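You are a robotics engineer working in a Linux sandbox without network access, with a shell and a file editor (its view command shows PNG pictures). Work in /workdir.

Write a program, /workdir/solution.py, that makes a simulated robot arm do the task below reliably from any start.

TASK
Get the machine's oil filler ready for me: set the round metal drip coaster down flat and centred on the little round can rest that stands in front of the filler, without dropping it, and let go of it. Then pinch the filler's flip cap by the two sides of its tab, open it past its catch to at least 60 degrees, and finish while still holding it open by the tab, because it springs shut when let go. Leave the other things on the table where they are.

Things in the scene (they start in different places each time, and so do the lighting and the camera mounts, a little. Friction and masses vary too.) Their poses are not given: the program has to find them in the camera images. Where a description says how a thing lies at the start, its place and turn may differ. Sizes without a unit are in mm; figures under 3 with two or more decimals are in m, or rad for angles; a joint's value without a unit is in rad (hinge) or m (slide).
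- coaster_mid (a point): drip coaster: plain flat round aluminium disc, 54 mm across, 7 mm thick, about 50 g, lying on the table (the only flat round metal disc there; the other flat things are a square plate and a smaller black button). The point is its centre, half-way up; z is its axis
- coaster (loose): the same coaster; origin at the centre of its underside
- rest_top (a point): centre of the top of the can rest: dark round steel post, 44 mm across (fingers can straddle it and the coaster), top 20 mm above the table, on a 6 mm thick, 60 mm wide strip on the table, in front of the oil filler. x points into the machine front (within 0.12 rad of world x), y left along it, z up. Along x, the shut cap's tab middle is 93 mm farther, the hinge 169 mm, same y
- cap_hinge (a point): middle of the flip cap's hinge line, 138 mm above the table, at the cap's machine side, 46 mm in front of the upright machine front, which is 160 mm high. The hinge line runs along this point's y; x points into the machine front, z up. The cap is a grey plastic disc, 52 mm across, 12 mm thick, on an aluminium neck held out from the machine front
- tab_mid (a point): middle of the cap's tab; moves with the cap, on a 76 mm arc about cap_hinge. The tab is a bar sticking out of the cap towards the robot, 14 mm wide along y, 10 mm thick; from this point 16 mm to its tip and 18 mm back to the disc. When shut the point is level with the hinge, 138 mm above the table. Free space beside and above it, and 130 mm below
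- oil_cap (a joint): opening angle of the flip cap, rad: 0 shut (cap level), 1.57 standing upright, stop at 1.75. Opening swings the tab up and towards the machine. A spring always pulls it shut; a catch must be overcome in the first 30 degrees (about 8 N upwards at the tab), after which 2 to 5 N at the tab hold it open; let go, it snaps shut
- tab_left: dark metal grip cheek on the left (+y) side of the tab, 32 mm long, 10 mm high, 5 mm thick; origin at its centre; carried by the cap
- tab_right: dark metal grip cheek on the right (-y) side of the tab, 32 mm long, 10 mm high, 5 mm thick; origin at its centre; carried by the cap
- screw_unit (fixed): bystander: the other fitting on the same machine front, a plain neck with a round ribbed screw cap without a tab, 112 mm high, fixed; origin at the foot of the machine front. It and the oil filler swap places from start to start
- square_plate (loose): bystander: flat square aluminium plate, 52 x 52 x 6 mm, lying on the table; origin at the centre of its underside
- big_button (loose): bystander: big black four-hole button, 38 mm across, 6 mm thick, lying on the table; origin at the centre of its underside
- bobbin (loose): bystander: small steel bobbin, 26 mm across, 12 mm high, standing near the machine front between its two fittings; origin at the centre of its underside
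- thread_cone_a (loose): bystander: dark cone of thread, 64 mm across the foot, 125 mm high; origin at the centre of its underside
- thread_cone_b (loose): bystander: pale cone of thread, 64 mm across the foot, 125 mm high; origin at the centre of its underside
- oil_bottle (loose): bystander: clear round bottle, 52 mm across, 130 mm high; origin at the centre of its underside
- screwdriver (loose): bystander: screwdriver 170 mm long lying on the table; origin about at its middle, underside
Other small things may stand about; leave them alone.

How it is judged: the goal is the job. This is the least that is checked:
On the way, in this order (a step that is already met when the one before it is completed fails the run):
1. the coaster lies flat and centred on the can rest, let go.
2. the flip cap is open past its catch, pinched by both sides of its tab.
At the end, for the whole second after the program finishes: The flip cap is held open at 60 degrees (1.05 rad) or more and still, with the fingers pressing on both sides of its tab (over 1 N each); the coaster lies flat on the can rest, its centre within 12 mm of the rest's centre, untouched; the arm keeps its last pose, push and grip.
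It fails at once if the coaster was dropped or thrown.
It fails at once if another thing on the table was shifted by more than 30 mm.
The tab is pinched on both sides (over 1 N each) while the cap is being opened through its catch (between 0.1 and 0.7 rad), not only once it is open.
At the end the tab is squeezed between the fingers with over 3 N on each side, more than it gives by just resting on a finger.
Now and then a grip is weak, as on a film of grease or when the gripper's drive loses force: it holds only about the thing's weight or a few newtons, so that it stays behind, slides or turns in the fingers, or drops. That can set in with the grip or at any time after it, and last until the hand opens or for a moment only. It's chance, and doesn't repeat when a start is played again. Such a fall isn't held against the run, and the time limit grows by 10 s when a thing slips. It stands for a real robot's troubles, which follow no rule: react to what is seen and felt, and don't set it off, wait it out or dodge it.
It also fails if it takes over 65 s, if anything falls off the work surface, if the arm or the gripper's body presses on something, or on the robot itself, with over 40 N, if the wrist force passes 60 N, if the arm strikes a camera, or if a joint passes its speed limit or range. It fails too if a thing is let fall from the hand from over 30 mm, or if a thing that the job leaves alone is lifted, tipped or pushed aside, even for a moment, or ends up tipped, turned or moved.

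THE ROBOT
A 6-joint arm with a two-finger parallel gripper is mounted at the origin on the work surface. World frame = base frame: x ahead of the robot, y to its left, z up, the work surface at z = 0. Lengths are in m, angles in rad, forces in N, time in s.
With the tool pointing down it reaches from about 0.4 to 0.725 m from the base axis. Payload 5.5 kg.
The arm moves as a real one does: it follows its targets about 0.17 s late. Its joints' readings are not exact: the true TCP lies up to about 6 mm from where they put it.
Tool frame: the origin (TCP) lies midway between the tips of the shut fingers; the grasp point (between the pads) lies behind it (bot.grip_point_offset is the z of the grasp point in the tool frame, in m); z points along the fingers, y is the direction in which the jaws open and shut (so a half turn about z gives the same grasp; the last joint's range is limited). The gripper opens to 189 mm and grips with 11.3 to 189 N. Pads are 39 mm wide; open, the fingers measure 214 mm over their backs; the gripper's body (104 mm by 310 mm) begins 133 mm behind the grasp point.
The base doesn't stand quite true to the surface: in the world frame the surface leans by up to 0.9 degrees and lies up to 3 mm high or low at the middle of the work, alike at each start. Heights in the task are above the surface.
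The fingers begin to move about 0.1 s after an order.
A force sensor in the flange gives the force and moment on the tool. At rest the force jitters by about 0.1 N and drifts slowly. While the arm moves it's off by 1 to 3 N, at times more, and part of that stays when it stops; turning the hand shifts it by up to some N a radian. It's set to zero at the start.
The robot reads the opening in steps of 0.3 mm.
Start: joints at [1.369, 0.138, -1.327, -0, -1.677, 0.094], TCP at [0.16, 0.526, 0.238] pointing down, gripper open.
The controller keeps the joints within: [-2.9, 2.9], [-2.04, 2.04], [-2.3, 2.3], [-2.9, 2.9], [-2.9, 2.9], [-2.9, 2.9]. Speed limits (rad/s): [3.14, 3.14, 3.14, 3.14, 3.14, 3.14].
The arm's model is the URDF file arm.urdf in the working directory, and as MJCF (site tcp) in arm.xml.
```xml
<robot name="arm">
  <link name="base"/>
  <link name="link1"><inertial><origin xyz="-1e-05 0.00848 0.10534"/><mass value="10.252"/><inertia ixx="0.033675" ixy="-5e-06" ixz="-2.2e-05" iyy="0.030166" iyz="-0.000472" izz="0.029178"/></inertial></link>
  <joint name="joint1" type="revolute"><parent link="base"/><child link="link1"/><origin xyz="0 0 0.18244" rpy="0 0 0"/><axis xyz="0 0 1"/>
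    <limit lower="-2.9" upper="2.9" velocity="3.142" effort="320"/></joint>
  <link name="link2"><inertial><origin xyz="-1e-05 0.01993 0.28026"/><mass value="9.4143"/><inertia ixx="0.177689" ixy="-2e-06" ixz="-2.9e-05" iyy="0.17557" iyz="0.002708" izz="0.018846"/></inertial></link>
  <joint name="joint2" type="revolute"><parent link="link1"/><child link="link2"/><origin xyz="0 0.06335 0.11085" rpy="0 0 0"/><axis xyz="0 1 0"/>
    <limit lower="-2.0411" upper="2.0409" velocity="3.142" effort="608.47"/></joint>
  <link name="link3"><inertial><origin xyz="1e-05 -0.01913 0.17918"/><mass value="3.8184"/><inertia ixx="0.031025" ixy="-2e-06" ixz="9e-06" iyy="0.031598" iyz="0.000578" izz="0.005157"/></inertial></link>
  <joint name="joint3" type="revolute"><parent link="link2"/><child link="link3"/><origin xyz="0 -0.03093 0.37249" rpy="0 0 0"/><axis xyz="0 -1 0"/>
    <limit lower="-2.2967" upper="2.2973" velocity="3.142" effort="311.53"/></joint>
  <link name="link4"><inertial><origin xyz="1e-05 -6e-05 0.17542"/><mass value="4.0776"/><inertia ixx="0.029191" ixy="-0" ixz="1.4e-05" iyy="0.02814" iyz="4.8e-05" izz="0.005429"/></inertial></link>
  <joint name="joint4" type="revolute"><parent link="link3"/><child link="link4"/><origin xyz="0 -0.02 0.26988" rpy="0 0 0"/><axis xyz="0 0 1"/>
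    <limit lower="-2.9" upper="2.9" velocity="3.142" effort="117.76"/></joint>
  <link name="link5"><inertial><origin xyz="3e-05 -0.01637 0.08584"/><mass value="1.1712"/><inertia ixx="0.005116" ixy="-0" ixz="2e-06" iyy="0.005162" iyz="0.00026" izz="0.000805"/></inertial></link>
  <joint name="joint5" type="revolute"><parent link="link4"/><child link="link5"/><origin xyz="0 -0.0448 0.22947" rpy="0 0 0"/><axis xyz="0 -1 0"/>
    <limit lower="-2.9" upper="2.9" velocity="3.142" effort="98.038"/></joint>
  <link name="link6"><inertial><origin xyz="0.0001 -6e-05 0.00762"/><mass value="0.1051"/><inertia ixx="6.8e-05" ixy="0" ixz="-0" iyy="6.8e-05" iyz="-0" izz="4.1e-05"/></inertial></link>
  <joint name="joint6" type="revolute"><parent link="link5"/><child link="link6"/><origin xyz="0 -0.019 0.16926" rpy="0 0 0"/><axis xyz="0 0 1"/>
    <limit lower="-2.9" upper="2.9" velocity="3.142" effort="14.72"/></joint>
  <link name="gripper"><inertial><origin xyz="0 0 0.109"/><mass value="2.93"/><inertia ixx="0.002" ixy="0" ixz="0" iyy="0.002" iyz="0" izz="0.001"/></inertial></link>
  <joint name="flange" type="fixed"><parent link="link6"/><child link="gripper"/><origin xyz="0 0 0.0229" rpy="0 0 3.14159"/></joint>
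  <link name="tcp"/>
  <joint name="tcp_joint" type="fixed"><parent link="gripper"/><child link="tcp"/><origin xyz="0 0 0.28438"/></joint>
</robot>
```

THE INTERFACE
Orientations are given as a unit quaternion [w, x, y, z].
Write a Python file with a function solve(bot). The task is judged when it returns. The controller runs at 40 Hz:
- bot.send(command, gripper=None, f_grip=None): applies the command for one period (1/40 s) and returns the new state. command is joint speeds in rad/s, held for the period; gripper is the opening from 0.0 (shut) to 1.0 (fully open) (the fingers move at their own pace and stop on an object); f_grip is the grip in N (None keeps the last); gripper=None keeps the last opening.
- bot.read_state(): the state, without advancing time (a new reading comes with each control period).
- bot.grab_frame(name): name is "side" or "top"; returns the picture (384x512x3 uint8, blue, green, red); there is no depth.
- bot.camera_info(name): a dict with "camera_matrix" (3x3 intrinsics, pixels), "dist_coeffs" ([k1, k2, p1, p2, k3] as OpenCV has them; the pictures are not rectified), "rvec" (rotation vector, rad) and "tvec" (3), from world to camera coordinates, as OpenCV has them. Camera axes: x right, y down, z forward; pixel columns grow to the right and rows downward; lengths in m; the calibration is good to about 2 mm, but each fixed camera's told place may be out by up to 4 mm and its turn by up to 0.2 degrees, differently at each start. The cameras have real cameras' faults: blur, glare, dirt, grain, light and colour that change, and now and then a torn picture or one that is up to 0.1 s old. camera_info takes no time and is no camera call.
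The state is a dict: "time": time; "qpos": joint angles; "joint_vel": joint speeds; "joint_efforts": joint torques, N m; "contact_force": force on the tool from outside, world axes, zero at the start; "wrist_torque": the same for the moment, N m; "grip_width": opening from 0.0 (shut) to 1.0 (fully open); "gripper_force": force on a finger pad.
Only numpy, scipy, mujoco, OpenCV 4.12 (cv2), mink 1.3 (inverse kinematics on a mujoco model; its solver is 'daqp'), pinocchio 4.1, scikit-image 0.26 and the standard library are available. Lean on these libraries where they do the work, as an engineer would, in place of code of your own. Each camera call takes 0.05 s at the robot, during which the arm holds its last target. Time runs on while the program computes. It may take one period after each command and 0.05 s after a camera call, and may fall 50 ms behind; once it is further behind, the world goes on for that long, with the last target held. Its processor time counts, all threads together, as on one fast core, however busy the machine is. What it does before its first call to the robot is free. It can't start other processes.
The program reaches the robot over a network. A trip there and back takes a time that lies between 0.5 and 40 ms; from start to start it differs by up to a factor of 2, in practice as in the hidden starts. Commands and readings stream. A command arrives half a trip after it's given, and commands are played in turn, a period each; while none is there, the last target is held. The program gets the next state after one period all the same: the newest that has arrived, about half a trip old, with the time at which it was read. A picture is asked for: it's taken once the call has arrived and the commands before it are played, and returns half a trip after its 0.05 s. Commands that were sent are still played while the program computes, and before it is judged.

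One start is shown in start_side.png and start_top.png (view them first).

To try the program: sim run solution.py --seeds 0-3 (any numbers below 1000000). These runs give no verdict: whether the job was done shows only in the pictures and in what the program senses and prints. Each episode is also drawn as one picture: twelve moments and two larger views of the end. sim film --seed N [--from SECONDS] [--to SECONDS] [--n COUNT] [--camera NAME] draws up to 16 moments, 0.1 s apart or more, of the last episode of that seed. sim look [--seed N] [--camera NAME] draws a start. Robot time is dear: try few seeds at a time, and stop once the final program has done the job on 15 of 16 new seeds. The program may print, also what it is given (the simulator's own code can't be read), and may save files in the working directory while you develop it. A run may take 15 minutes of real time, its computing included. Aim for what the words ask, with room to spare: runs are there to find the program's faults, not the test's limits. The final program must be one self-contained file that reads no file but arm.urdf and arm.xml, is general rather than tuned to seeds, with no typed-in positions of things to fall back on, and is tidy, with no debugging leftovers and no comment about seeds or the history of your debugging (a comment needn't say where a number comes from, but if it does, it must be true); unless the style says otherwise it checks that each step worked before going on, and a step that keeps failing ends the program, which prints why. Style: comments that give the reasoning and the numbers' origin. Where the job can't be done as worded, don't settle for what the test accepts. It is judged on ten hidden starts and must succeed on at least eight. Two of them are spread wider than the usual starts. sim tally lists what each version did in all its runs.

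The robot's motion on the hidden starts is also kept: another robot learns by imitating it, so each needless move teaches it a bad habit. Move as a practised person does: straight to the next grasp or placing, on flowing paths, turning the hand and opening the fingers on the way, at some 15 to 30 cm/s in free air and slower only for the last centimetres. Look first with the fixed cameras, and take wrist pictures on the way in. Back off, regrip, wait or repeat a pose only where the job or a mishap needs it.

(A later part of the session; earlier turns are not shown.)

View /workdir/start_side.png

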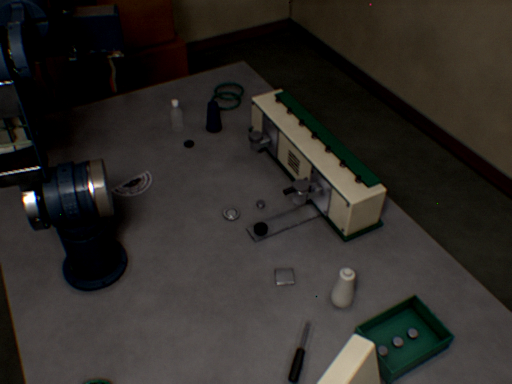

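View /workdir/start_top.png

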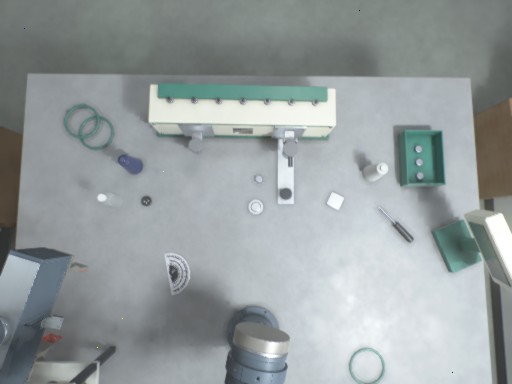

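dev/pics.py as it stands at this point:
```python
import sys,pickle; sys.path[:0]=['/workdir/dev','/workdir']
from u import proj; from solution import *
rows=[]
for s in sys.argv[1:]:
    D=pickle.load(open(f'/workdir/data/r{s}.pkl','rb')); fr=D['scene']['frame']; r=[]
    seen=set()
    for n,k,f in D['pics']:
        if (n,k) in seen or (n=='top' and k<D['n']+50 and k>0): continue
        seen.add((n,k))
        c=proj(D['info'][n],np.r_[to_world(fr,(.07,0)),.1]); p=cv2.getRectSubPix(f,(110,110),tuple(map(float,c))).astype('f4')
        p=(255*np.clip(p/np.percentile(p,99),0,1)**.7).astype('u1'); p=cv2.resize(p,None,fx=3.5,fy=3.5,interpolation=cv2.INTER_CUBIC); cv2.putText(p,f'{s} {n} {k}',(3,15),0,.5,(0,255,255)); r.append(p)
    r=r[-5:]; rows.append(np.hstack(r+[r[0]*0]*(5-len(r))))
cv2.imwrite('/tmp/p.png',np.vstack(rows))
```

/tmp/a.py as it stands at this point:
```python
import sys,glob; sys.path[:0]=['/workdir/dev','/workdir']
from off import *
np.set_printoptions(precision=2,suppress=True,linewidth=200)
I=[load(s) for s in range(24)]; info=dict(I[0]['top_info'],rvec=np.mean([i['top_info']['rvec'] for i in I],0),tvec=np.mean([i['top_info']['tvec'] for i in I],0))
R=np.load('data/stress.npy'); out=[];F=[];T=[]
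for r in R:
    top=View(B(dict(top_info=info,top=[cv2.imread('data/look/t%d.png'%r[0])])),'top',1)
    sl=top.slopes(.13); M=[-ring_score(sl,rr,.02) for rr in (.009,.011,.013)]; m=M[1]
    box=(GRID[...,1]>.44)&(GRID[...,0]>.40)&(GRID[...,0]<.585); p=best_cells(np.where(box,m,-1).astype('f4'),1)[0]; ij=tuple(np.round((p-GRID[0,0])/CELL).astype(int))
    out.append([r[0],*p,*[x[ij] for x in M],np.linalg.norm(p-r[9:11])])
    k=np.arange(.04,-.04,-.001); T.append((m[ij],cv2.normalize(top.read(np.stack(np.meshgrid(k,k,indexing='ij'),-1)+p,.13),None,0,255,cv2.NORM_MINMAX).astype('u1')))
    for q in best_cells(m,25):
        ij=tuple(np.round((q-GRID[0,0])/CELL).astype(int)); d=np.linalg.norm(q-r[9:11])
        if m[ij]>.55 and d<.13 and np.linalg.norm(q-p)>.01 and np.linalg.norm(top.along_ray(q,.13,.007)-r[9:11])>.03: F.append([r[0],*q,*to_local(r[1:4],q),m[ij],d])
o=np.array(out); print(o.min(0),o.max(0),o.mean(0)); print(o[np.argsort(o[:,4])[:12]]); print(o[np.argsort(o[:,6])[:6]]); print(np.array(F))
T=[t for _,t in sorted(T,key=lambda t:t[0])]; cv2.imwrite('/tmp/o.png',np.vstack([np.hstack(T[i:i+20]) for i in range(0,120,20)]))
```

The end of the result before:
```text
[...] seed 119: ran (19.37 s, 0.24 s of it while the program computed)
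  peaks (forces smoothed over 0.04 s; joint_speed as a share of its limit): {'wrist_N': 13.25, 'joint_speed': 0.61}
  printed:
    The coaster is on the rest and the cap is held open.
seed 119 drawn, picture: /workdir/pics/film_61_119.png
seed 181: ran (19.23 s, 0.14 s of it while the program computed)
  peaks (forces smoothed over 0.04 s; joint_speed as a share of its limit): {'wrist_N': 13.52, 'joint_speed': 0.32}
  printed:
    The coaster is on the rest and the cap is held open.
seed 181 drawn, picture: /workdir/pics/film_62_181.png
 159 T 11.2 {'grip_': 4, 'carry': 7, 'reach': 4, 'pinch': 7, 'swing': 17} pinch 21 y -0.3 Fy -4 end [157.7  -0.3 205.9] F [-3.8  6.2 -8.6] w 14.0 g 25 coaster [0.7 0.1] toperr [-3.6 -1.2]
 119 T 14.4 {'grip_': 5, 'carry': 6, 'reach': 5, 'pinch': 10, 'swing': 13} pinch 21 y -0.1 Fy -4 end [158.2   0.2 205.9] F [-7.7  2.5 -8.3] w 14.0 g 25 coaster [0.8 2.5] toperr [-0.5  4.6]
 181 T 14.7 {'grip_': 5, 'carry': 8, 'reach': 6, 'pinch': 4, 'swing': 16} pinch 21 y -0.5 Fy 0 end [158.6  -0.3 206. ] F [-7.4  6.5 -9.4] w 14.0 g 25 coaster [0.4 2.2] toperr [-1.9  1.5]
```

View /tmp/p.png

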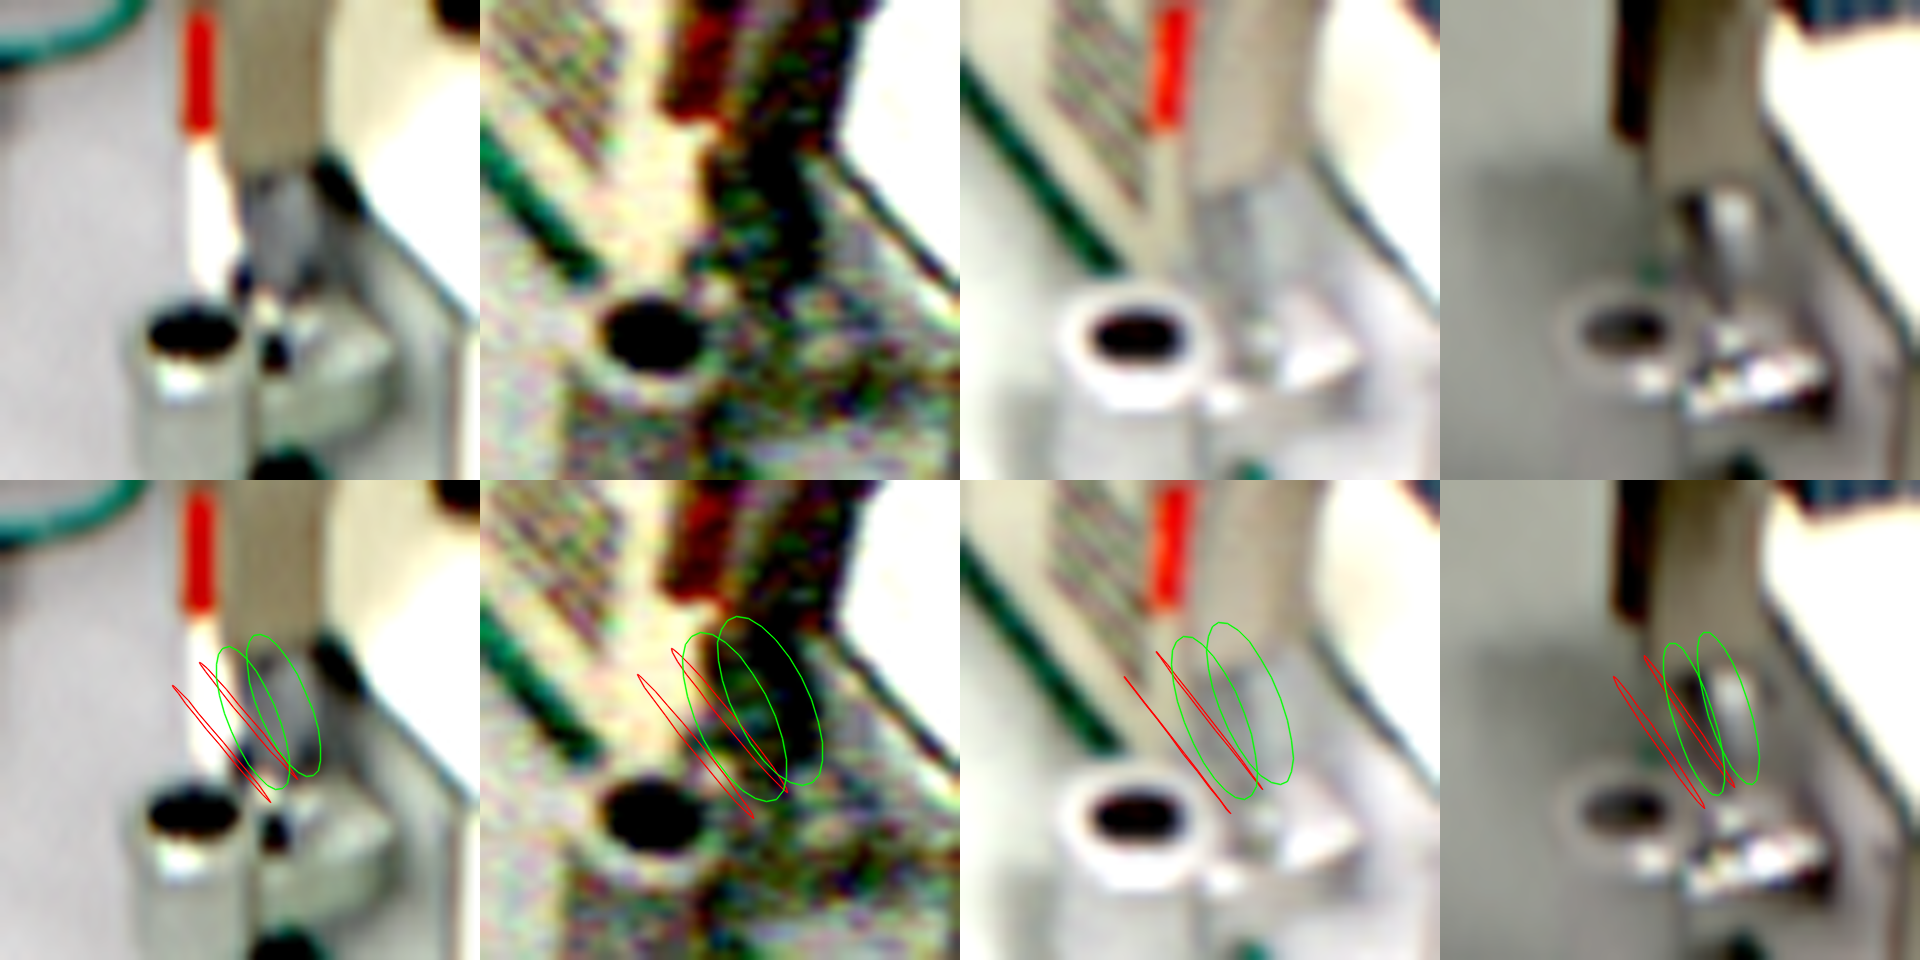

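```bash
cd /workdir; cat > dev/diff.py <<'E'
import sys,pickle,cv2,numpy as np
r=[]
for s in sys.argv[1:]:
    D=pickle.load(open(f'/workdir/data/r{s}.pkl','rb')); T=[cv2.cvtColor(f,6).astype('f4') for c,k,f in D['pics'] if c=='top']
    a,b=np.median(T[:3],0),np.median(T[-3:],0); hp=lambda i:np.log(i+12)-cv2.GaussianBlur(np.log(i+12),(0,0),4)
    o=np.clip(128+np.dstack([hp(a),hp(a),hp(b)])*500,0,255).astype('u1')[110:270,80:460]; o=cv2.resize(o,None,fx=1.7,fy=1.7); cv2.putText(o,s,(3,18),0,.6,(0,255,255),2); r.append(o)
cv2.imwrite('/tmp/p.png',np.vstack([np.hstack(r[i:i+3]) for i in range(0,len(r),3)]))
E
python dev/diff.py 159 119 181 20 19 166 197 133 143 187 9 3
python -c "
import numpy as np
R=np.load('data/stress.npy'); f=np.hypot(R[:,1]+.169*np.cos(R[:,3]),R[:,2]+.169*np.sin(R[:,3])); o=np.argsort(-f)[:3]; print(R[o,0],f[o],np.hypot(f[o],.389)); c=np.hypot(R[:,9],R[:,10]); print(R[np.argsort(c)[[0,1,-1]],0],np.sort(c)[[0,1,-1]])"
cat solution.py; awk 'length>100' solution.py
```

View /tmp/p.png

```text
[199. 114. 189.] [0.73813913 0.73801819 0.73271032] [0.83436825 0.83426126 0.82956942]
[108. 167. 115.] [0.40060454 0.41556227 0.73783467]
"""Put the drip coaster on the can rest, then hold the oil filler's flip cap open.

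A pose of the hand is (x, y, h, yaw, lean). h is the height of the finger tips above the
table. At yaw 0 the jaws open along world y. At lean 0 the fingers point straight down;
leaning takes the wrist back towards the robot. "Filler coordinates" start at the centre
of the can rest, x into the machine and y to the left. Lengths are in m. Sizes are those
of the task description unless a comment names another source.
"""
from collections import deque, namedtuple
from enum import Enum

import cv2
import mink
import mujoco
import numpy as np
from scipy import ndimage, optimize

DT = 1 / 40
TRIES = 4                       # for each step; the 65 s leave room for about that many

# ---- The things, in filler coordinates ----
COASTER_D, COASTER_H = 0.054, 0.007
POST_R, POST_H = 0.022, 0.020
STRIP_HALF_W, STRIP_H = 0.030, 0.006
TAB_X, TAB_W, TAB_TOP = (0.077, 0.109), 0.014, 0.143
CAP_X, CAP_R, CAP_TOP = 0.137, 0.026, 0.144
HINGE_X, HINGE_H = 0.169, 0.138
FRONT_X, FRONT_H = 0.215, 0.160
SCREW_TOP = 0.112
BOTTLE_R, BOTTLE_H = 0.026, 0.130
# Measured in pictures, with y counted towards the screw unit's side.
SCREW_X, SCREW_Y, SCREW_R = 0.152, 0.320, 0.024
FRONT_ENDS, MACHINE_DEPTH = (-0.148, 0.468), 0.13
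STRIP_END, BOTTLE_CAP_R = -0.036, 0.012

# ---- The robot ----
FLANGE_R, BOLT_CIRCLE_R = 0.0933, 0.0835    # the base's foot, measured in pictures
FULL_WIDTH, PAD_HALF_W = 0.189, 0.0195
COASTER_OPENING = 0.078         # 12 mm a side, twice the error to be expected
TAB_OPENING = 0.040             # 13 mm a side
LIGHT_GRIP = 12.0               # N; about the gripper's least, and the coaster weighs 0.5 N
FIRM_GRIP = 25.0                # N; friction on the tab has to carry the catch's 8 N
WEAK_GRIP = 7.0                 # N; a pad force below this is a grip that has failed
# Trial grasps held the coaster's rim with the tips up to 3 mm above the table, and rode up
# on it from 4 mm. The arm stops 0.5 mm short, so this gap keeps the tips just clear.
TIP_GAP = 0.0004
CARRY_H = 0.048                 # clears the post and the screwdriver, yet a fall stays short
TRAVEL_H = 0.175                # clears the cones, the bottle and the machine
# The hand at COASTER_OPENING as boxes: (back, front, half length along the jaws, bottom,
# top), from the finger tips. From pictures, and from touching the machine with it.
HAND = np.array([(-0.020, 0.020, 0.052, 0.000, 0.050),      # pads
                 (-0.020, 0.020, 0.063, 0.040, 0.140),      # fingers, which bow outwards
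                 (-0.025, 0.025, 0.097, 0.138, 0.160),      # the fingers' slides
                 (-0.037, 0.037, 0.155, 0.153, 0.284),      # body
                 (-0.070, -0.030, 0.018, 0.145, 0.200)])    # bracket on the body

# The hand keeps its attitude while the tab turns between the pads. It turns about a point
# near the middle of the pinched length: PIVOT_R from the hinge, and (ahead, up) from the
# tips' middle. The pads' front corners are hypot(14.5, 16) = 21.6 mm from that point and
# the disc beside the tab ends 57 mm from the hinge, which leaves them over 5 mm.
PIVOT_R, PIVOT_IN_HAND = 0.084, (0.005, 0.016)
# With the pivot at 86 degrees, the pads' rear edges are 30 mm in front of the hinge. The
# tab (92 mm to its tip) is between them only from 67 degrees on, so a firm pinch proves
# 60 degrees even with the hinge misjudged by 10 mm. The stop is at 100 degrees.
OPEN_ANGLE = np.radians(86)
# How fast the hand gives way to a force, in m/s per N. The arm yields by about 1 mm to 6 N
# sideways, so a force fades in 0.4 s: slowly enough for the arm's delay of 0.17 s.
GIVE = 0.0004


class Failure(Exception):
    """A step that could not be done; the text says why."""


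def table_z(x, y):
    """Height of the table as the joint readings see it.

    Fitted, to 0.1 mm, to eight finger-tip touches spread over the work area. The table's
    lean and the arm's reading error, which it takes in, were alike at each start.
    """
    return -0.0031 + 0.0092 * (x - 0.5) - 0.0058 * y - 0.0064 * (np.hypot(x, y) - 0.5)


def turn(angle):
    return np.array([[np.cos(angle), -np.sin(angle)], [np.sin(angle), np.cos(angle)]])


def reading_error(xy):
    """How far the tips really are from where the joint readings put them.

    2.4 mm outwards and 1.8 mm to the right, fitted to touches on the tab in eleven
    starts, which then scattered by 1.3 mm.
    """
    return turn(np.arctan2(xy[1], xy[0])) @ (0.0024, -0.0018)


def to_world(frame, points):
    """Points given in a plane frame (x, y, yaw), as world x and y."""
    return np.asarray(points) @ turn(frame[2]).T + frame[:2]


def to_local(frame, points):
    return (np.asarray(points) - frame[:2]) @ turn(frame[2])


def circle(radius, centre=(0, 0), degrees=(0, 360)):
    angles = np.radians(np.linspace(*degrees, 24, endpoint=False))
    return centre + radius * np.column_stack([np.cos(angles), np.sin(angles)])


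def at_height(pose, h):
    return np.r_[pose[:2], h, pose[3:]]


# ======================================== Seeing ========================================

CELL = 0.002                    # grid of the plan views; a pixel of the top camera is 3.6 mm
GRID = np.stack(np.meshgrid(np.arange(0.26, 0.78, CELL), np.arange(-0.60, 0.60, CELL),
                            indexing="ij"), axis=-1)        # the part of the table in reach


class View:
    """A fixed camera's picture, which can be read at any point of the scene."""

    def __init__(self, bot, name, frames=3):
        info = bot.camera_info(name)
        self.rotation = cv2.Rodrigues(np.asarray(info["rvec"], float))[0]
        self.shift = np.asarray(info["tvec"], float)
        self.matrix = np.asarray(info["camera_matrix"], float)
        self.eye = -self.rotation.T @ self.shift
        # Levelling removes flicker, and the median removes grain and torn pictures.
        greys = [cv2.cvtColor(bot.grab_frame(name), cv2.COLOR_BGR2GRAY) for _ in range(frames)]
        level = np.mean(greys)
        grey = np.median([g * (level / max(g.mean(), 1.0)) for g in greys], axis=0)
        grey = grey.astype(np.float32)
        # A hot pixel is far brighter than all its neighbours, which blur lets no real thing be.
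        around = cv2.dilate(grey, np.uint8([[1, 1, 1], [1, 0, 1], [1, 1, 1]]))
        grey = np.where(grey > around + 25, around, grey)
        grey = cv2.undistort(grey, self.matrix, np.asarray(info["dist_coeffs"], float))
        # In the logarithm an edge is equally strong in light and in shadow. The offset
        # keeps the grain of nearly black pixels from looking like edges.
        self.image = np.log(grey + 12)

    def read(self, xy, h):
        """Log brightness at a (rows, columns, 2) array of places h above the table."""
        z = h + table_z(xy[..., 0], xy[..., 1])
        ray = (np.dstack([xy, z]) @ self.rotation.T + self.shift) @ self.matrix.T
        pixels = (ray[..., :2] / ray[..., 2:]).astype(np.float32)
        return cv2.remap(self.image, pixels, None, cv2.INTER_CUBIC, borderMode=cv2.BORDER_REPLICATE)

    def slopes(self, h):
        """Brightness gradient (x, y) over GRID, for things whose top is at h."""
        return np.array(np.gradient(cv2.GaussianBlur(self.read(GRID, h), (0, 0), 0.8)))

    def along_ray(self, xy, h, other_h):
        """Where the line of sight through (xy, h) passes the height other_h."""
        return self.eye[:2] + (xy - self.eye[:2]) * (self.eye[2] - other_h) / (self.eye[2] - h)

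    def contrast(self, frame, edges):
        """For each model edge, how much brighter it is outside than inside (-1 to 1)."""
        points, normals, h = (np.array(part) for part in zip(*edges))
        # 3 mm to either side is about the blur of the pictures.
        step = (self.read(to_world(frame, points + 0.003 * normals), h)
                - self.read(to_world(frame, points - 0.003 * normals), h))
        return np.tanh(step).mean(axis=1)


def line_edge(start, end, h):
    """A straight model edge whose outside is to the right of start -> end."""
    along = np.subtract(end, start)
    normal = np.array([along[1], -along[0]]) / np.linalg.norm(along)
    return np.linspace(start, end, 24), np.tile(normal, (24, 1)), np.full(24, h)


def round_edge(radius, h, centre=(0, 0), degrees=(0, 360)):
    return circle(radius, centre, degrees), circle(1.0, degrees=degrees), np.full(24, h)


def ring_score(slopes, radius, floor):
    """For each grid cell, how steadily it gets brighter outwards at that radius (-1 to 1).

    Only the direction of the gradient counts, as long as it is stronger than floor.
    """
    directions = slopes / np.sqrt((slopes ** 2).sum(axis=0) + floor ** 2)
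    offsets = np.mgrid[-16:17, -16:17] * CELL
    distance = np.hypot(*offsets)
    ring = np.abs(distance - radius) < 0.9 * CELL
    kernels = offsets * ring / (np.maximum(distance, CELL) * ring.sum())
    return sum(cv2.filter2D(d, -1, k.astype(np.float32)) for d, k in zip(directions, kernels))


def best_cells(score, count, least=-np.inf):
    """The places of the highest separate peaks of a score over GRID."""
    peak = (score == cv2.dilate(score, np.ones((15, 15), np.uint8))) & (score > least)
    return GRID[peak][np.argsort(-score[peak])[:count]]


def refine(score, start, steps):
    """The maximum of score near start, found to a fiftieth of the given first steps."""
    simplex = np.vstack([np.zeros(len(start)), np.eye(len(start))])
    options = {"initial_simplex": simplex, "xatol": 0.02, "fatol": np.inf}
    best = optimize.minimize(lambda u: -score(start + u * steps), simplex[0],
                             method="Nelder-Mead", options=options)
    return start + best.x * steps


def shifts(reach, step):
    """A square grid of (x, y) shifts."""
    axis = np.arange(-reach, reach + step / 2, step)
    return np.dstack(np.meshgrid(axis, axis)).reshape(-1, 2)


def camera_error(view, arc, h, bolts, least_contrast):
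    """How far (x, y) the camera's told pose puts things off, and how uncertain that is.

    The error is nearly the same all over the table, so it can be read off the foot of the
    robot's base, which is at the origin. arc is the part of the foot's rim that this
    camera sees, and bolts are the bearings of the bolt heads on it, in degrees.
    """
    cuts = np.linspace(*arc, 4)
    edges = [round_edge(FLANGE_R, h, degrees=part) for part in zip(cuts, cuts[1:])]
    edges += [round_edge(0.003, h, turn(np.radians(bolt)) @ (BOLT_CIRCLE_R, 0)) for bolt in bolts]

    def score(shift):
        return view.contrast(np.r_[shift, 0], edges).mean()

    shift = refine(score, max(shifts(0.010, 0.0025), key=score), 0.001)
    # The uncertainties are from the spread between the cameras in sample starts.
    if score(shift) < least_contrast or np.abs(shift).max() > 0.012:
        return np.zeros(2), 0.0035
    return shift, 0.0017


def filler_edges(view, frame):
    """Edges that are brighter outside: post, machine top (left, right), tab (two sides)."""
    points, normals, _ = round_edge(POST_R, POST_H)
    # The post is dark all over, so on the camera's side its outline is its foot.
    near = normals @ to_local(frame, view.eye[:2]) > 0
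    return [(points, normals, np.where(near, STRIP_H, POST_H)),
            line_edge((FRONT_X, 0.06), (FRONT_X, 0.14), FRONT_H),
            line_edge((FRONT_X, -0.14), (FRONT_X, -0.06), FRONT_H),
            line_edge((TAB_X[0], -TAB_W / 2), (TAB_X[1], -TAB_W / 2), TAB_TOP),
            line_edge((TAB_X[1], TAB_W / 2), (TAB_X[0], TAB_W / 2), TAB_TOP)]


def fit_filler(view, guesses, weights):
    """The filler frame that suits the picture best, and its mean contrast."""
    def score(frame):
        return np.average(view.contrast(frame, edges), weights=weights)

    edges = filler_edges(view, guesses[0])
    start = max(guesses, key=score)
    edges = filler_edges(view, start)
    frame = refine(score, start, np.array([0.002, 0.002, 0.01]))
    return frame, score(frame)


class Scene:
    """Where the filler and the machine stand, from both cameras."""

    def __init__(self, top, side):
        # Any dark disc may be the post; only the real one has the tab and machine behind it.
        discs = best_cells(ring_score(top.slopes(POST_H), POST_R, 0.03), 4)
        guesses = [np.r_[disc, yaw] for disc in discs for yaw in np.arange(-0.24, 0.25, 0.015)]
        self.from_top, contrast = fit_filler(top, guesses, [2, 1, 1, 1, 1])
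        if contrast < 0.1:      # about 0.4 is usual
            raise Failure("the can rest and the filler cannot be made out")

        # From the side the tab glints, so it is left out there.
        guesses = [self.from_top + (*shift, 0) for shift in shifts(0.016, 0.004)]
        self.from_side, contrast = fit_filler(side, guesses, [2, 1, 1, 0, 0])
        self.bare_post = self.post_outline(side)

        # What is left of the two cameras' errors is independent, so their mean is better
        # than either. The side camera looks along y at a slant and counts less that way.
        top_shift, top_doubt = camera_error(top, (-70, 105), 0.013, (-30, 30, 90), 0.05)
        side_shift, side_doubt = camera_error(side, (-180, 0), 0.003, (), 0.45)
        self.frame = self.from_top - (*top_shift, 0)
        gap = self.from_side - (*side_shift, 0) - self.frame
        if contrast > 0.1 and np.hypot(*gap[:2]) < 0.016 and abs(gap[2]) < 0.03:
            self.frame += gap * top_doubt ** 2 / (top_doubt ** 2 + side_doubt ** 2) * (1, 0.7, 1)
        self.top_error = (self.from_top - self.frame)[:2]

        # The machine's top edge runs on towards the screw unit, to the left or the right.
        left, right = top.contrast(self.from_top, [
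            line_edge((FRONT_X, 0.2), (FRONT_X, 0.44), FRONT_H),
            line_edge((FRONT_X, -0.44), (FRONT_X, -0.2), FRONT_H)])
        self.mirror = np.array([1, 1 if left > right else -1])
        self.caps = [(to_world(self.frame, (CAP_X, 0)), CAP_TOP),
                     (to_world(self.frame, self.mirror * (SCREW_X, SCREW_Y)), SCREW_TOP)]
        corners = [(FRONT_X + MACHINE_DEPTH, FRONT_ENDS[0]), (FRONT_X, FRONT_ENDS[0]),
                   (FRONT_X, FRONT_ENDS[1]), (FRONT_X + MACHINE_DEPTH, FRONT_ENDS[1])]
        outlines = [(np.linspace(corners[:-1], corners[1:], 80).reshape(-1, 2), [FRONT_H]),
                    (circle(CAP_R, (CAP_X, 0)), [CAP_TOP, 0.1, 0.06]),          # cap and neck
                    (circle(TAB_W / 2, (TAB_X[0] + TAB_W / 2, 0)), [TAB_TOP]),
                    (circle(TAB_W / 2, (TAB_X[1] - TAB_W / 2, 0)), [TAB_TOP]),
                    (np.linspace((HINGE_X, -CAP_R), (HINGE_X, CAP_R), 5), [CAP_TOP]),
                    (circle(SCREW_R, (SCREW_X, SCREW_Y)), [SCREW_TOP, 0.08, 0.05])]
        self.obstacles = np.empty((0, 3))       # points (x, y, h) on the tall things
        for outline, heights in outlines:
< truncated lines 303-462 >
... + 1.2 * s),
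                           np.sqrt(pace ** 2 + 1.2 * np.maximum(s - 0.8 * turning, 0)),
                           np.sqrt(end_speed ** 2 + 1.2 * left), end_speed + 5 * left])
    t = np.r_[0, np.cumsum(2 * np.diff(s) / (v[1:] + v[:-1]))]
    progress = np.interp(np.arange(0, t[-1] + DT, DT), t, s)
    progress = np.r_[ndimage.gaussian_filter1d(progress, 1.5, mode="nearest"), s[-1]]
    return np.column_stack([*(np.interp(progress, length, axis) for axis in path.T),
                            start[3:] + ease(progress / turning)[:, None] * (goal[3:] - start[3:])])


def safest(scene, routes):
    """The quickest route, unless another keeps clearly farther from the tall things."""
    return min(routes, key=lambda poses: 0.02 * len(poses)
               + sum(scene.crowding(pose, 0.02) for pose in poses[::4] if pose[2] > 0.015))


def around_base(start, goal):
    """A via, if one is needed, that keeps the hand's long body 0.2 from the arm's base."""
    line = np.linspace(start, goal, 21)
    distance = np.linalg.norm(line[:, :2], axis=1)
    i = np.argmin(distance)
    if distance[i] > 0.34 or not 3 < i < 17:
        return []
    return [np.r_[line[i, :2] * 0.37 / distance[i], line[i, 2:]]]


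# ======================================== Moving ========================================

class Arm:
    """Follows poses by means of joint speeds, and keeps the newest readings."""

    def __init__(self, bot):
        self.bot = bot
        model = mujoco.MjModel.from_xml_path("arm.xml")
        self.state = bot.read_state()
        self.commanded = mink.Configuration(model, self.state["qpos"])
        self.measured = mink.Configuration(model, self.state["qpos"])
        self.task = mink.FrameTask("tcp", "site", position_cost=1.0, orientation_cost=0.3)
        self.limits = [mink.ConfigurationLimit(model)]
        self.forces = deque([self.state["contact_force"]], maxlen=12)
        self.target = self.pose

    @property
    def pose(self):
        self.measured.update(self.state["qpos"])
        tcp = self.measured.get_transform_frame_to_world("tcp", "site").as_matrix()
        xy, z = tcp[:2, 3], tcp[2, 3]
        return np.r_[xy + reading_error(xy), z - table_z(*xy),
                     np.arctan2(tcp[1, 0], tcp[0, 0]), np.arcsin(tcp[2, 0])]

    @property
    def width(self):
        return self.state["grip_width"] * FULL_WIDTH

    @property
    def support(self):
        """The upward force gained in the last 0.3 s; the sensor's offset changes more slowly."""
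        return self.forces[-1][2] - self.forces[0][2]

    def spans(self, width):
        """Whether the fingers are on a thing of that width; the pads give by up to 1 mm."""
        return abs(self.width - width) < 0.002

    def holds(self, width):
        return self.spans(width) and self.state["gripper_force"] > WEAK_GRIP

    def step(self, pose, opening=None, grip=None):
        """Command a pose, and perhaps the fingers, for one period."""
        self.target = np.array(pose)
        xy, (h, yaw, lean) = pose[:2] - reading_error(pose[:2]), pose[2:]
        attitude = mink.SO3.from_rpy_radians(np.pi, -lean, yaw)
        place = np.r_[xy, h + table_z(*xy)]
        self.task.set_target(mink.SE3.from_rotation_and_translation(attitude, place))
        speeds = mink.solve_ik(self.commanded, [self.task], DT, "daqp", damping=1e-6,
                               limits=self.limits)
        speeds /= max(1, np.abs(speeds).max() / 2.6)        # the limit is 3.14 rad/s
        self.commanded.integrate_inplace(speeds, DT)
        self.state = self.bot.send(speeds, None if opening is None else opening / FULL_WIDTH, grip)
        self.forces.append(self.state["contact_force"])

    def nudge(self, shift):
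        self.step(self.target + np.r_[shift, 0, 0])

    def wait(self, seconds, until=lambda: False):
        """Hold the target; True as soon as the condition is met, False after the time."""
        for _ in range(round(seconds / DT)):
            if until():
                return True
            self.step(self.target)
        return until()

    def stop_descent(self):
        """Take back any downward lead that the target has over the arm, so that it stops pushing."""
        self.step(at_height(self.target, max(self.target[2], self.pose[2])))

    def release(self, opening):
        self.step(self.target, opening)
        if not self.wait(1.5, lambda: self.width > opening - 0.012):
            raise Failure("the fingers do not open")

    def close(self, speed):
        """Close lightly, at a speed in m/s, until the fingers have stopped."""
        start = self.width
        widths = deque([start], maxlen=3)
        for tick in range(1, round(1.2 / DT)):
            self.step(self.target, max(start - speed * tick * DT, 0.0), LIGHT_GRIP)
            widths.append(self.width)
            if self.width < start - 0.004 and np.ptp(widths) < 0.0005:
                break
        self.step(self.target, 0.0)


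# ======================================== The job ========================================

# What became of the coaster: set on the post, left where it lay, or gone from the fingers.
Fate = Enum("Fate", "PLACED STAYED LOST")


def survey(bot):
    """Find the filler and the coaster before the arm comes into the pictures."""
    for _ in range(TRIES):
        top, side = View(bot, "top"), View(bot, "side")
        try:
            scene = Scene(top, side)
        except Failure as failure:
            reason = failure
            continue
        found = find_coaster(top, scene)
        if found:
            scene.add_bottle(top, found[0])
            return scene, top, found
        reason = Failure("the coaster cannot be made out")
    raise reason


def look_again(bot, arm, scene):
    """Swing the arm out of the top camera's way and find the coaster anew."""
    # 0.8 rad to the left frees the spot below the hand; at 1.3 rad the whole table shows.
    for bearing in min(np.arctan2(arm.target[1], arm.target[0]) + 0.8, 1.3), 1.3:
        goal = np.r_[turn(bearing) @ (0.45, 0), 0.2, arm.target[3:]]
        above = at_height(arm.target, max(arm.target[2], 0.2))
        for pose in route(arm.target, [above, *around_base(above, goal)], goal, 0.06,
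                          end_speed=0.05):
            arm.step(pose, COASTER_OPENING if arm.pose[2] > TRAVEL_H - 0.02 else None)
        arm.wait(0.15)
        top = View(bot, "top")
        found = find_coaster(top, scene)
        if found:
            return top, found
    raise Failure("the coaster is not on the rest and cannot be found")


def approach(arm, scene, goal):
    """The way to a grasp: over the tall things, and down in a wide curve.

    Where that is tight, it comes down from the front instead, or more steeply.
    """
    routes = []
    for back, radius in (0.0, 0.11), (0.05, 0.11), (0.0, 0.05):
        above = at_height(goal, TRAVEL_H)
        above[:2] -= back * turn(scene.frame[2])[:, 0]
        last = [at_height(goal, goal[2] + 0.04)] if back else []
        vias = [*around_base(arm.target, above), above, *last]
        routes.append(route(arm.target, vias, goal, radius, turned_by=0.13))
    return safest(scene, routes)


def grip_coaster(arm, poses):
    """Come down around the coaster and grip it; True if it is held firmly."""
    def blocked():
        return arm.pose[2] < poses[-1][2] + 0.03 and arm.support > 8    # N; motion gives up to 5

    for pose in poses:
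        arm.step(pose, COASTER_OPENING)
        if blocked():
            break
    arm.wait(0.6, lambda: blocked() or arm.pose[2] < arm.target[2] + 0.0012)
    if blocked():
        arm.stop_descent()
    if arm.pose[2] > poses[-1][2] + 0.002:      # it stands on something; closing would wedge
        return False
    arm.close(0.4)
    return arm.wait(0.15, lambda: arm.holds(COASTER_D))


def carry_coaster(arm, scene, grasp):
    """Carry the gripped coaster to the rest and set it down there. Returns its Fate."""
    start = arm.target
    seat = POST_H + arm.pose[2] - grasp.floor       # the tips' height with it on the post
    # The hand keeps its turn, so that an error common to both places cancels.
    tips = to_world(np.r_[scene.frame[:2], start[3]], (-grasp.ahead, 0))
    goal = np.r_[tips, seat + 0.002, start[3:]]
    up, over = at_height(start, CARRY_H), at_height(goal, CARRY_H)
    # From a place close to the machine it may have to back out to pass the fittings.
    x, y = to_local(scene.frame, start[:2])
    ways = [[up, over]] + [[up, scene.pose(0.05, y * share, CARRY_H), over]
                           for share in (0.7, 1.0) if x > 0.06]
    lifted = False
    for pose in safest(scene, [route(start, way, goal, 0.05, 0.25, 0.008) for way in ways]):
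        arm.step(pose)
        # A failing grip is given up while the coaster is within its own thickness of the
        # table. Once it is in the air, a weak hold is better than none.
        lifted = lifted or arm.pose[2] > start[2] + COASTER_H
        if not lifted and not arm.holds(COASTER_D):
            return Fate.STAYED
        if arm.width < COASTER_D - 0.005:
            return Fate.LOST
        if lifted and arm.support > 12 and np.linalg.norm((arm.pose - goal)[:3]) < 0.008:
            break                                   # it hangs low in the fingers

    # The contact is stiff (about 2 N for each mm/s), so the last millimetres are slow. By
    # 3 mm below the seat the coaster is down, even if it slid up in the fingers unfelt.
    while arm.pose[2] > seat - 0.003 and arm.target[2] > seat - 0.008:
        if arm.support > (3 if arm.pose[2] < seat + 0.003 else 12):
            break
        arm.nudge((0, 0, -0.008 * DT))
        if arm.width < COASTER_D - 0.005:
            return Fate.LOST
    return Fate.PLACED


def reach_tab(arm, scene, via):
    """Bring the fingers to either side of the shut cap's tab, narrowing them on the way."""
    vias = [*around_base(arm.target, via), via]
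    for pose in route(arm.target, vias, on_arc(scene, 0), speed=0.2, turned_by=0.055):
        clear_of_coaster = arm.pose[2] > POST_H + COASTER_H + 0.012
        arm.step(pose, TAB_OPENING if clear_of_coaster else None)


def place_coaster(bot, arm, scene, top, found):
    """Get the coaster onto the rest. Ends with the fingers on either side of the tab."""
    grasp = None
    for _ in range(TRIES):
        if grasp is None:
            grasp = plan_grasp(top, scene, *found, arm.target[3])
            poses = approach(arm, scene, grasp.pose)
        else:
            poses = route(arm.target, [at_height(grasp.pose, arm.target[2])], grasp.pose)
        if grip_coaster(arm, poses):
            fate = carry_coaster(arm, scene, grasp)
        else:
            fate = Fate.STAYED if arm.spans(COASTER_D) else Fate.LOST
        arm.stop_descent()
        arm.release(COASTER_OPENING)
        if fate is Fate.STAYED:
            print("The grip on the coaster failed where it lay; gripping it again.")
            continue
        if fate is Fate.PLACED:
            reach_tab(arm, scene, at_height(arm.target, 0.065))
            # In trials a covered post kept at most a sixth of its contrast.
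            if scene.post_outline(View(bot, "side", frames=1)) < max(0.6 * scene.bare_post, 0.2):
                return
        print("The coaster is neither in the hand nor seen on the rest; looking for it.")
        top, found = look_again(bot, arm, scene)
        grasp = None
        if np.linalg.norm(found[0] - scene.frame[:2]) < 0.005:      # it fell into place
            reach_tab(arm, scene, scene.pose(0.03, 0, TRAVEL_H))
            return
    raise Failure(f"the coaster was not on the rest after {TRIES} tries")


def pinch_tab(arm, across, zero):
    """Close on the tab and centre the hand on it; True once both pads press on it."""
    def push():
        return (arm.state["contact_force"] - zero) @ across

    arm.close(0.13)     # slowly, as one finger meets the rigid tab before the other
    # That finger pushes the arm aside, or else stalls the other one. The opening that is
    # left then tells how far off the hand still is, and the push tells to which side.
    shift = ((arm.pose - arm.target)[:3] @ across
             + np.sign(push()) * np.clip(arm.width - TAB_W, 0, 0.02) / 2)
    for _ in range(3):
        arm.nudge(across * shift / 3)
    for _ in range(round(1.5 / DT)):
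        if arm.width < TAB_W + 0.0008 and abs(push()) < LIGHT_GRIP:
            arm.step(arm.target, 0.0, FIRM_GRIP)
            return arm.wait(0.15, lambda: arm.holds(TAB_W))
        arm.nudge(across * GIVE * push() * DT)
    return False


def swing_cap(arm, scene, across, zero):
    """Take the pinched tab along its arc; True if it is still pinched, at rest, at the top."""
    forward = np.r_[turn(scene.frame[2])[:, 0], 0]
    offset = (arm.target - on_arc(scene, 0))[:3]
    angles = deque([0.0], maxlen=8)     # the oldest is where the arm, 0.17 s late, is now
    for angle in OPEN_ANGLE * ease(np.linspace(0, 1, round(1.9 / DT))):
        # The hinge is known only to some millimetres, so the hand gives way, sideways and
        # along the tab, to any force beyond the sensor's 4 N of doubt.
        angles.append(angle)
        outward = -np.cos(angles[0]) * forward + (0, 0, np.sin(angles[0]))
        for axis in across, outward:
            load = (arm.state["contact_force"] - zero) @ axis
            offset += axis * GIVE * (load - np.clip(load, -4, 4)) * DT
        arm.step(on_arc(scene, angle) + np.r_[offset, 0, 0])
        if not arm.holds(TAB_W):
            return False
    if arm.wait(0.5, lambda: not arm.holds(TAB_W)):
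        return False
    return np.linalg.norm((arm.pose - on_arc(scene, OPEN_ANGLE))[:2]) < 0.01


def open_cap(arm, scene):
    """Pinch the tab, which stands between the fingers, and hold the cap open by it."""
    across = np.r_[turn(scene.frame[2])[:, 1], 0]
    for attempt in range(TRIES):
        if attempt:
            print("The tab is not held firmly; letting the cap shut and pinching it again.")
            arm.release(TAB_OPENING)
            reach_tab(arm, scene, at_height(on_arc(scene, 0), min(arm.target[2], TRAVEL_H)))
        arm.wait(0.4, lambda: np.linalg.norm((arm.pose - arm.target)[:3]) < 0.002)
        zero = np.mean(list(arm.forces)[-3:], axis=0)
        if pinch_tab(arm, across, zero) and swing_cap(arm, scene, across, zero):
            return
    raise Failure(f"the cap was not held open after {TRIES} tries")


def solve(bot):
    arm = Arm(bot)
    try:
        scene, top, found = survey(bot)
        place_coaster(bot, arm, scene, top, found)
        open_cap(arm, scene)
    except Failure as failure:
        print(f"Stopped: {failure}.")
    else:
        print("The coaster is on the rest and the cap is held open.")
            own = np.linalg.norm(top.along_ray(centre, BOTTLE_H, COASTER_H) - coaster) < COASTER_D / 2
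        """Take back any downward lead that the target has over the arm, so that it stops pushing."""
```

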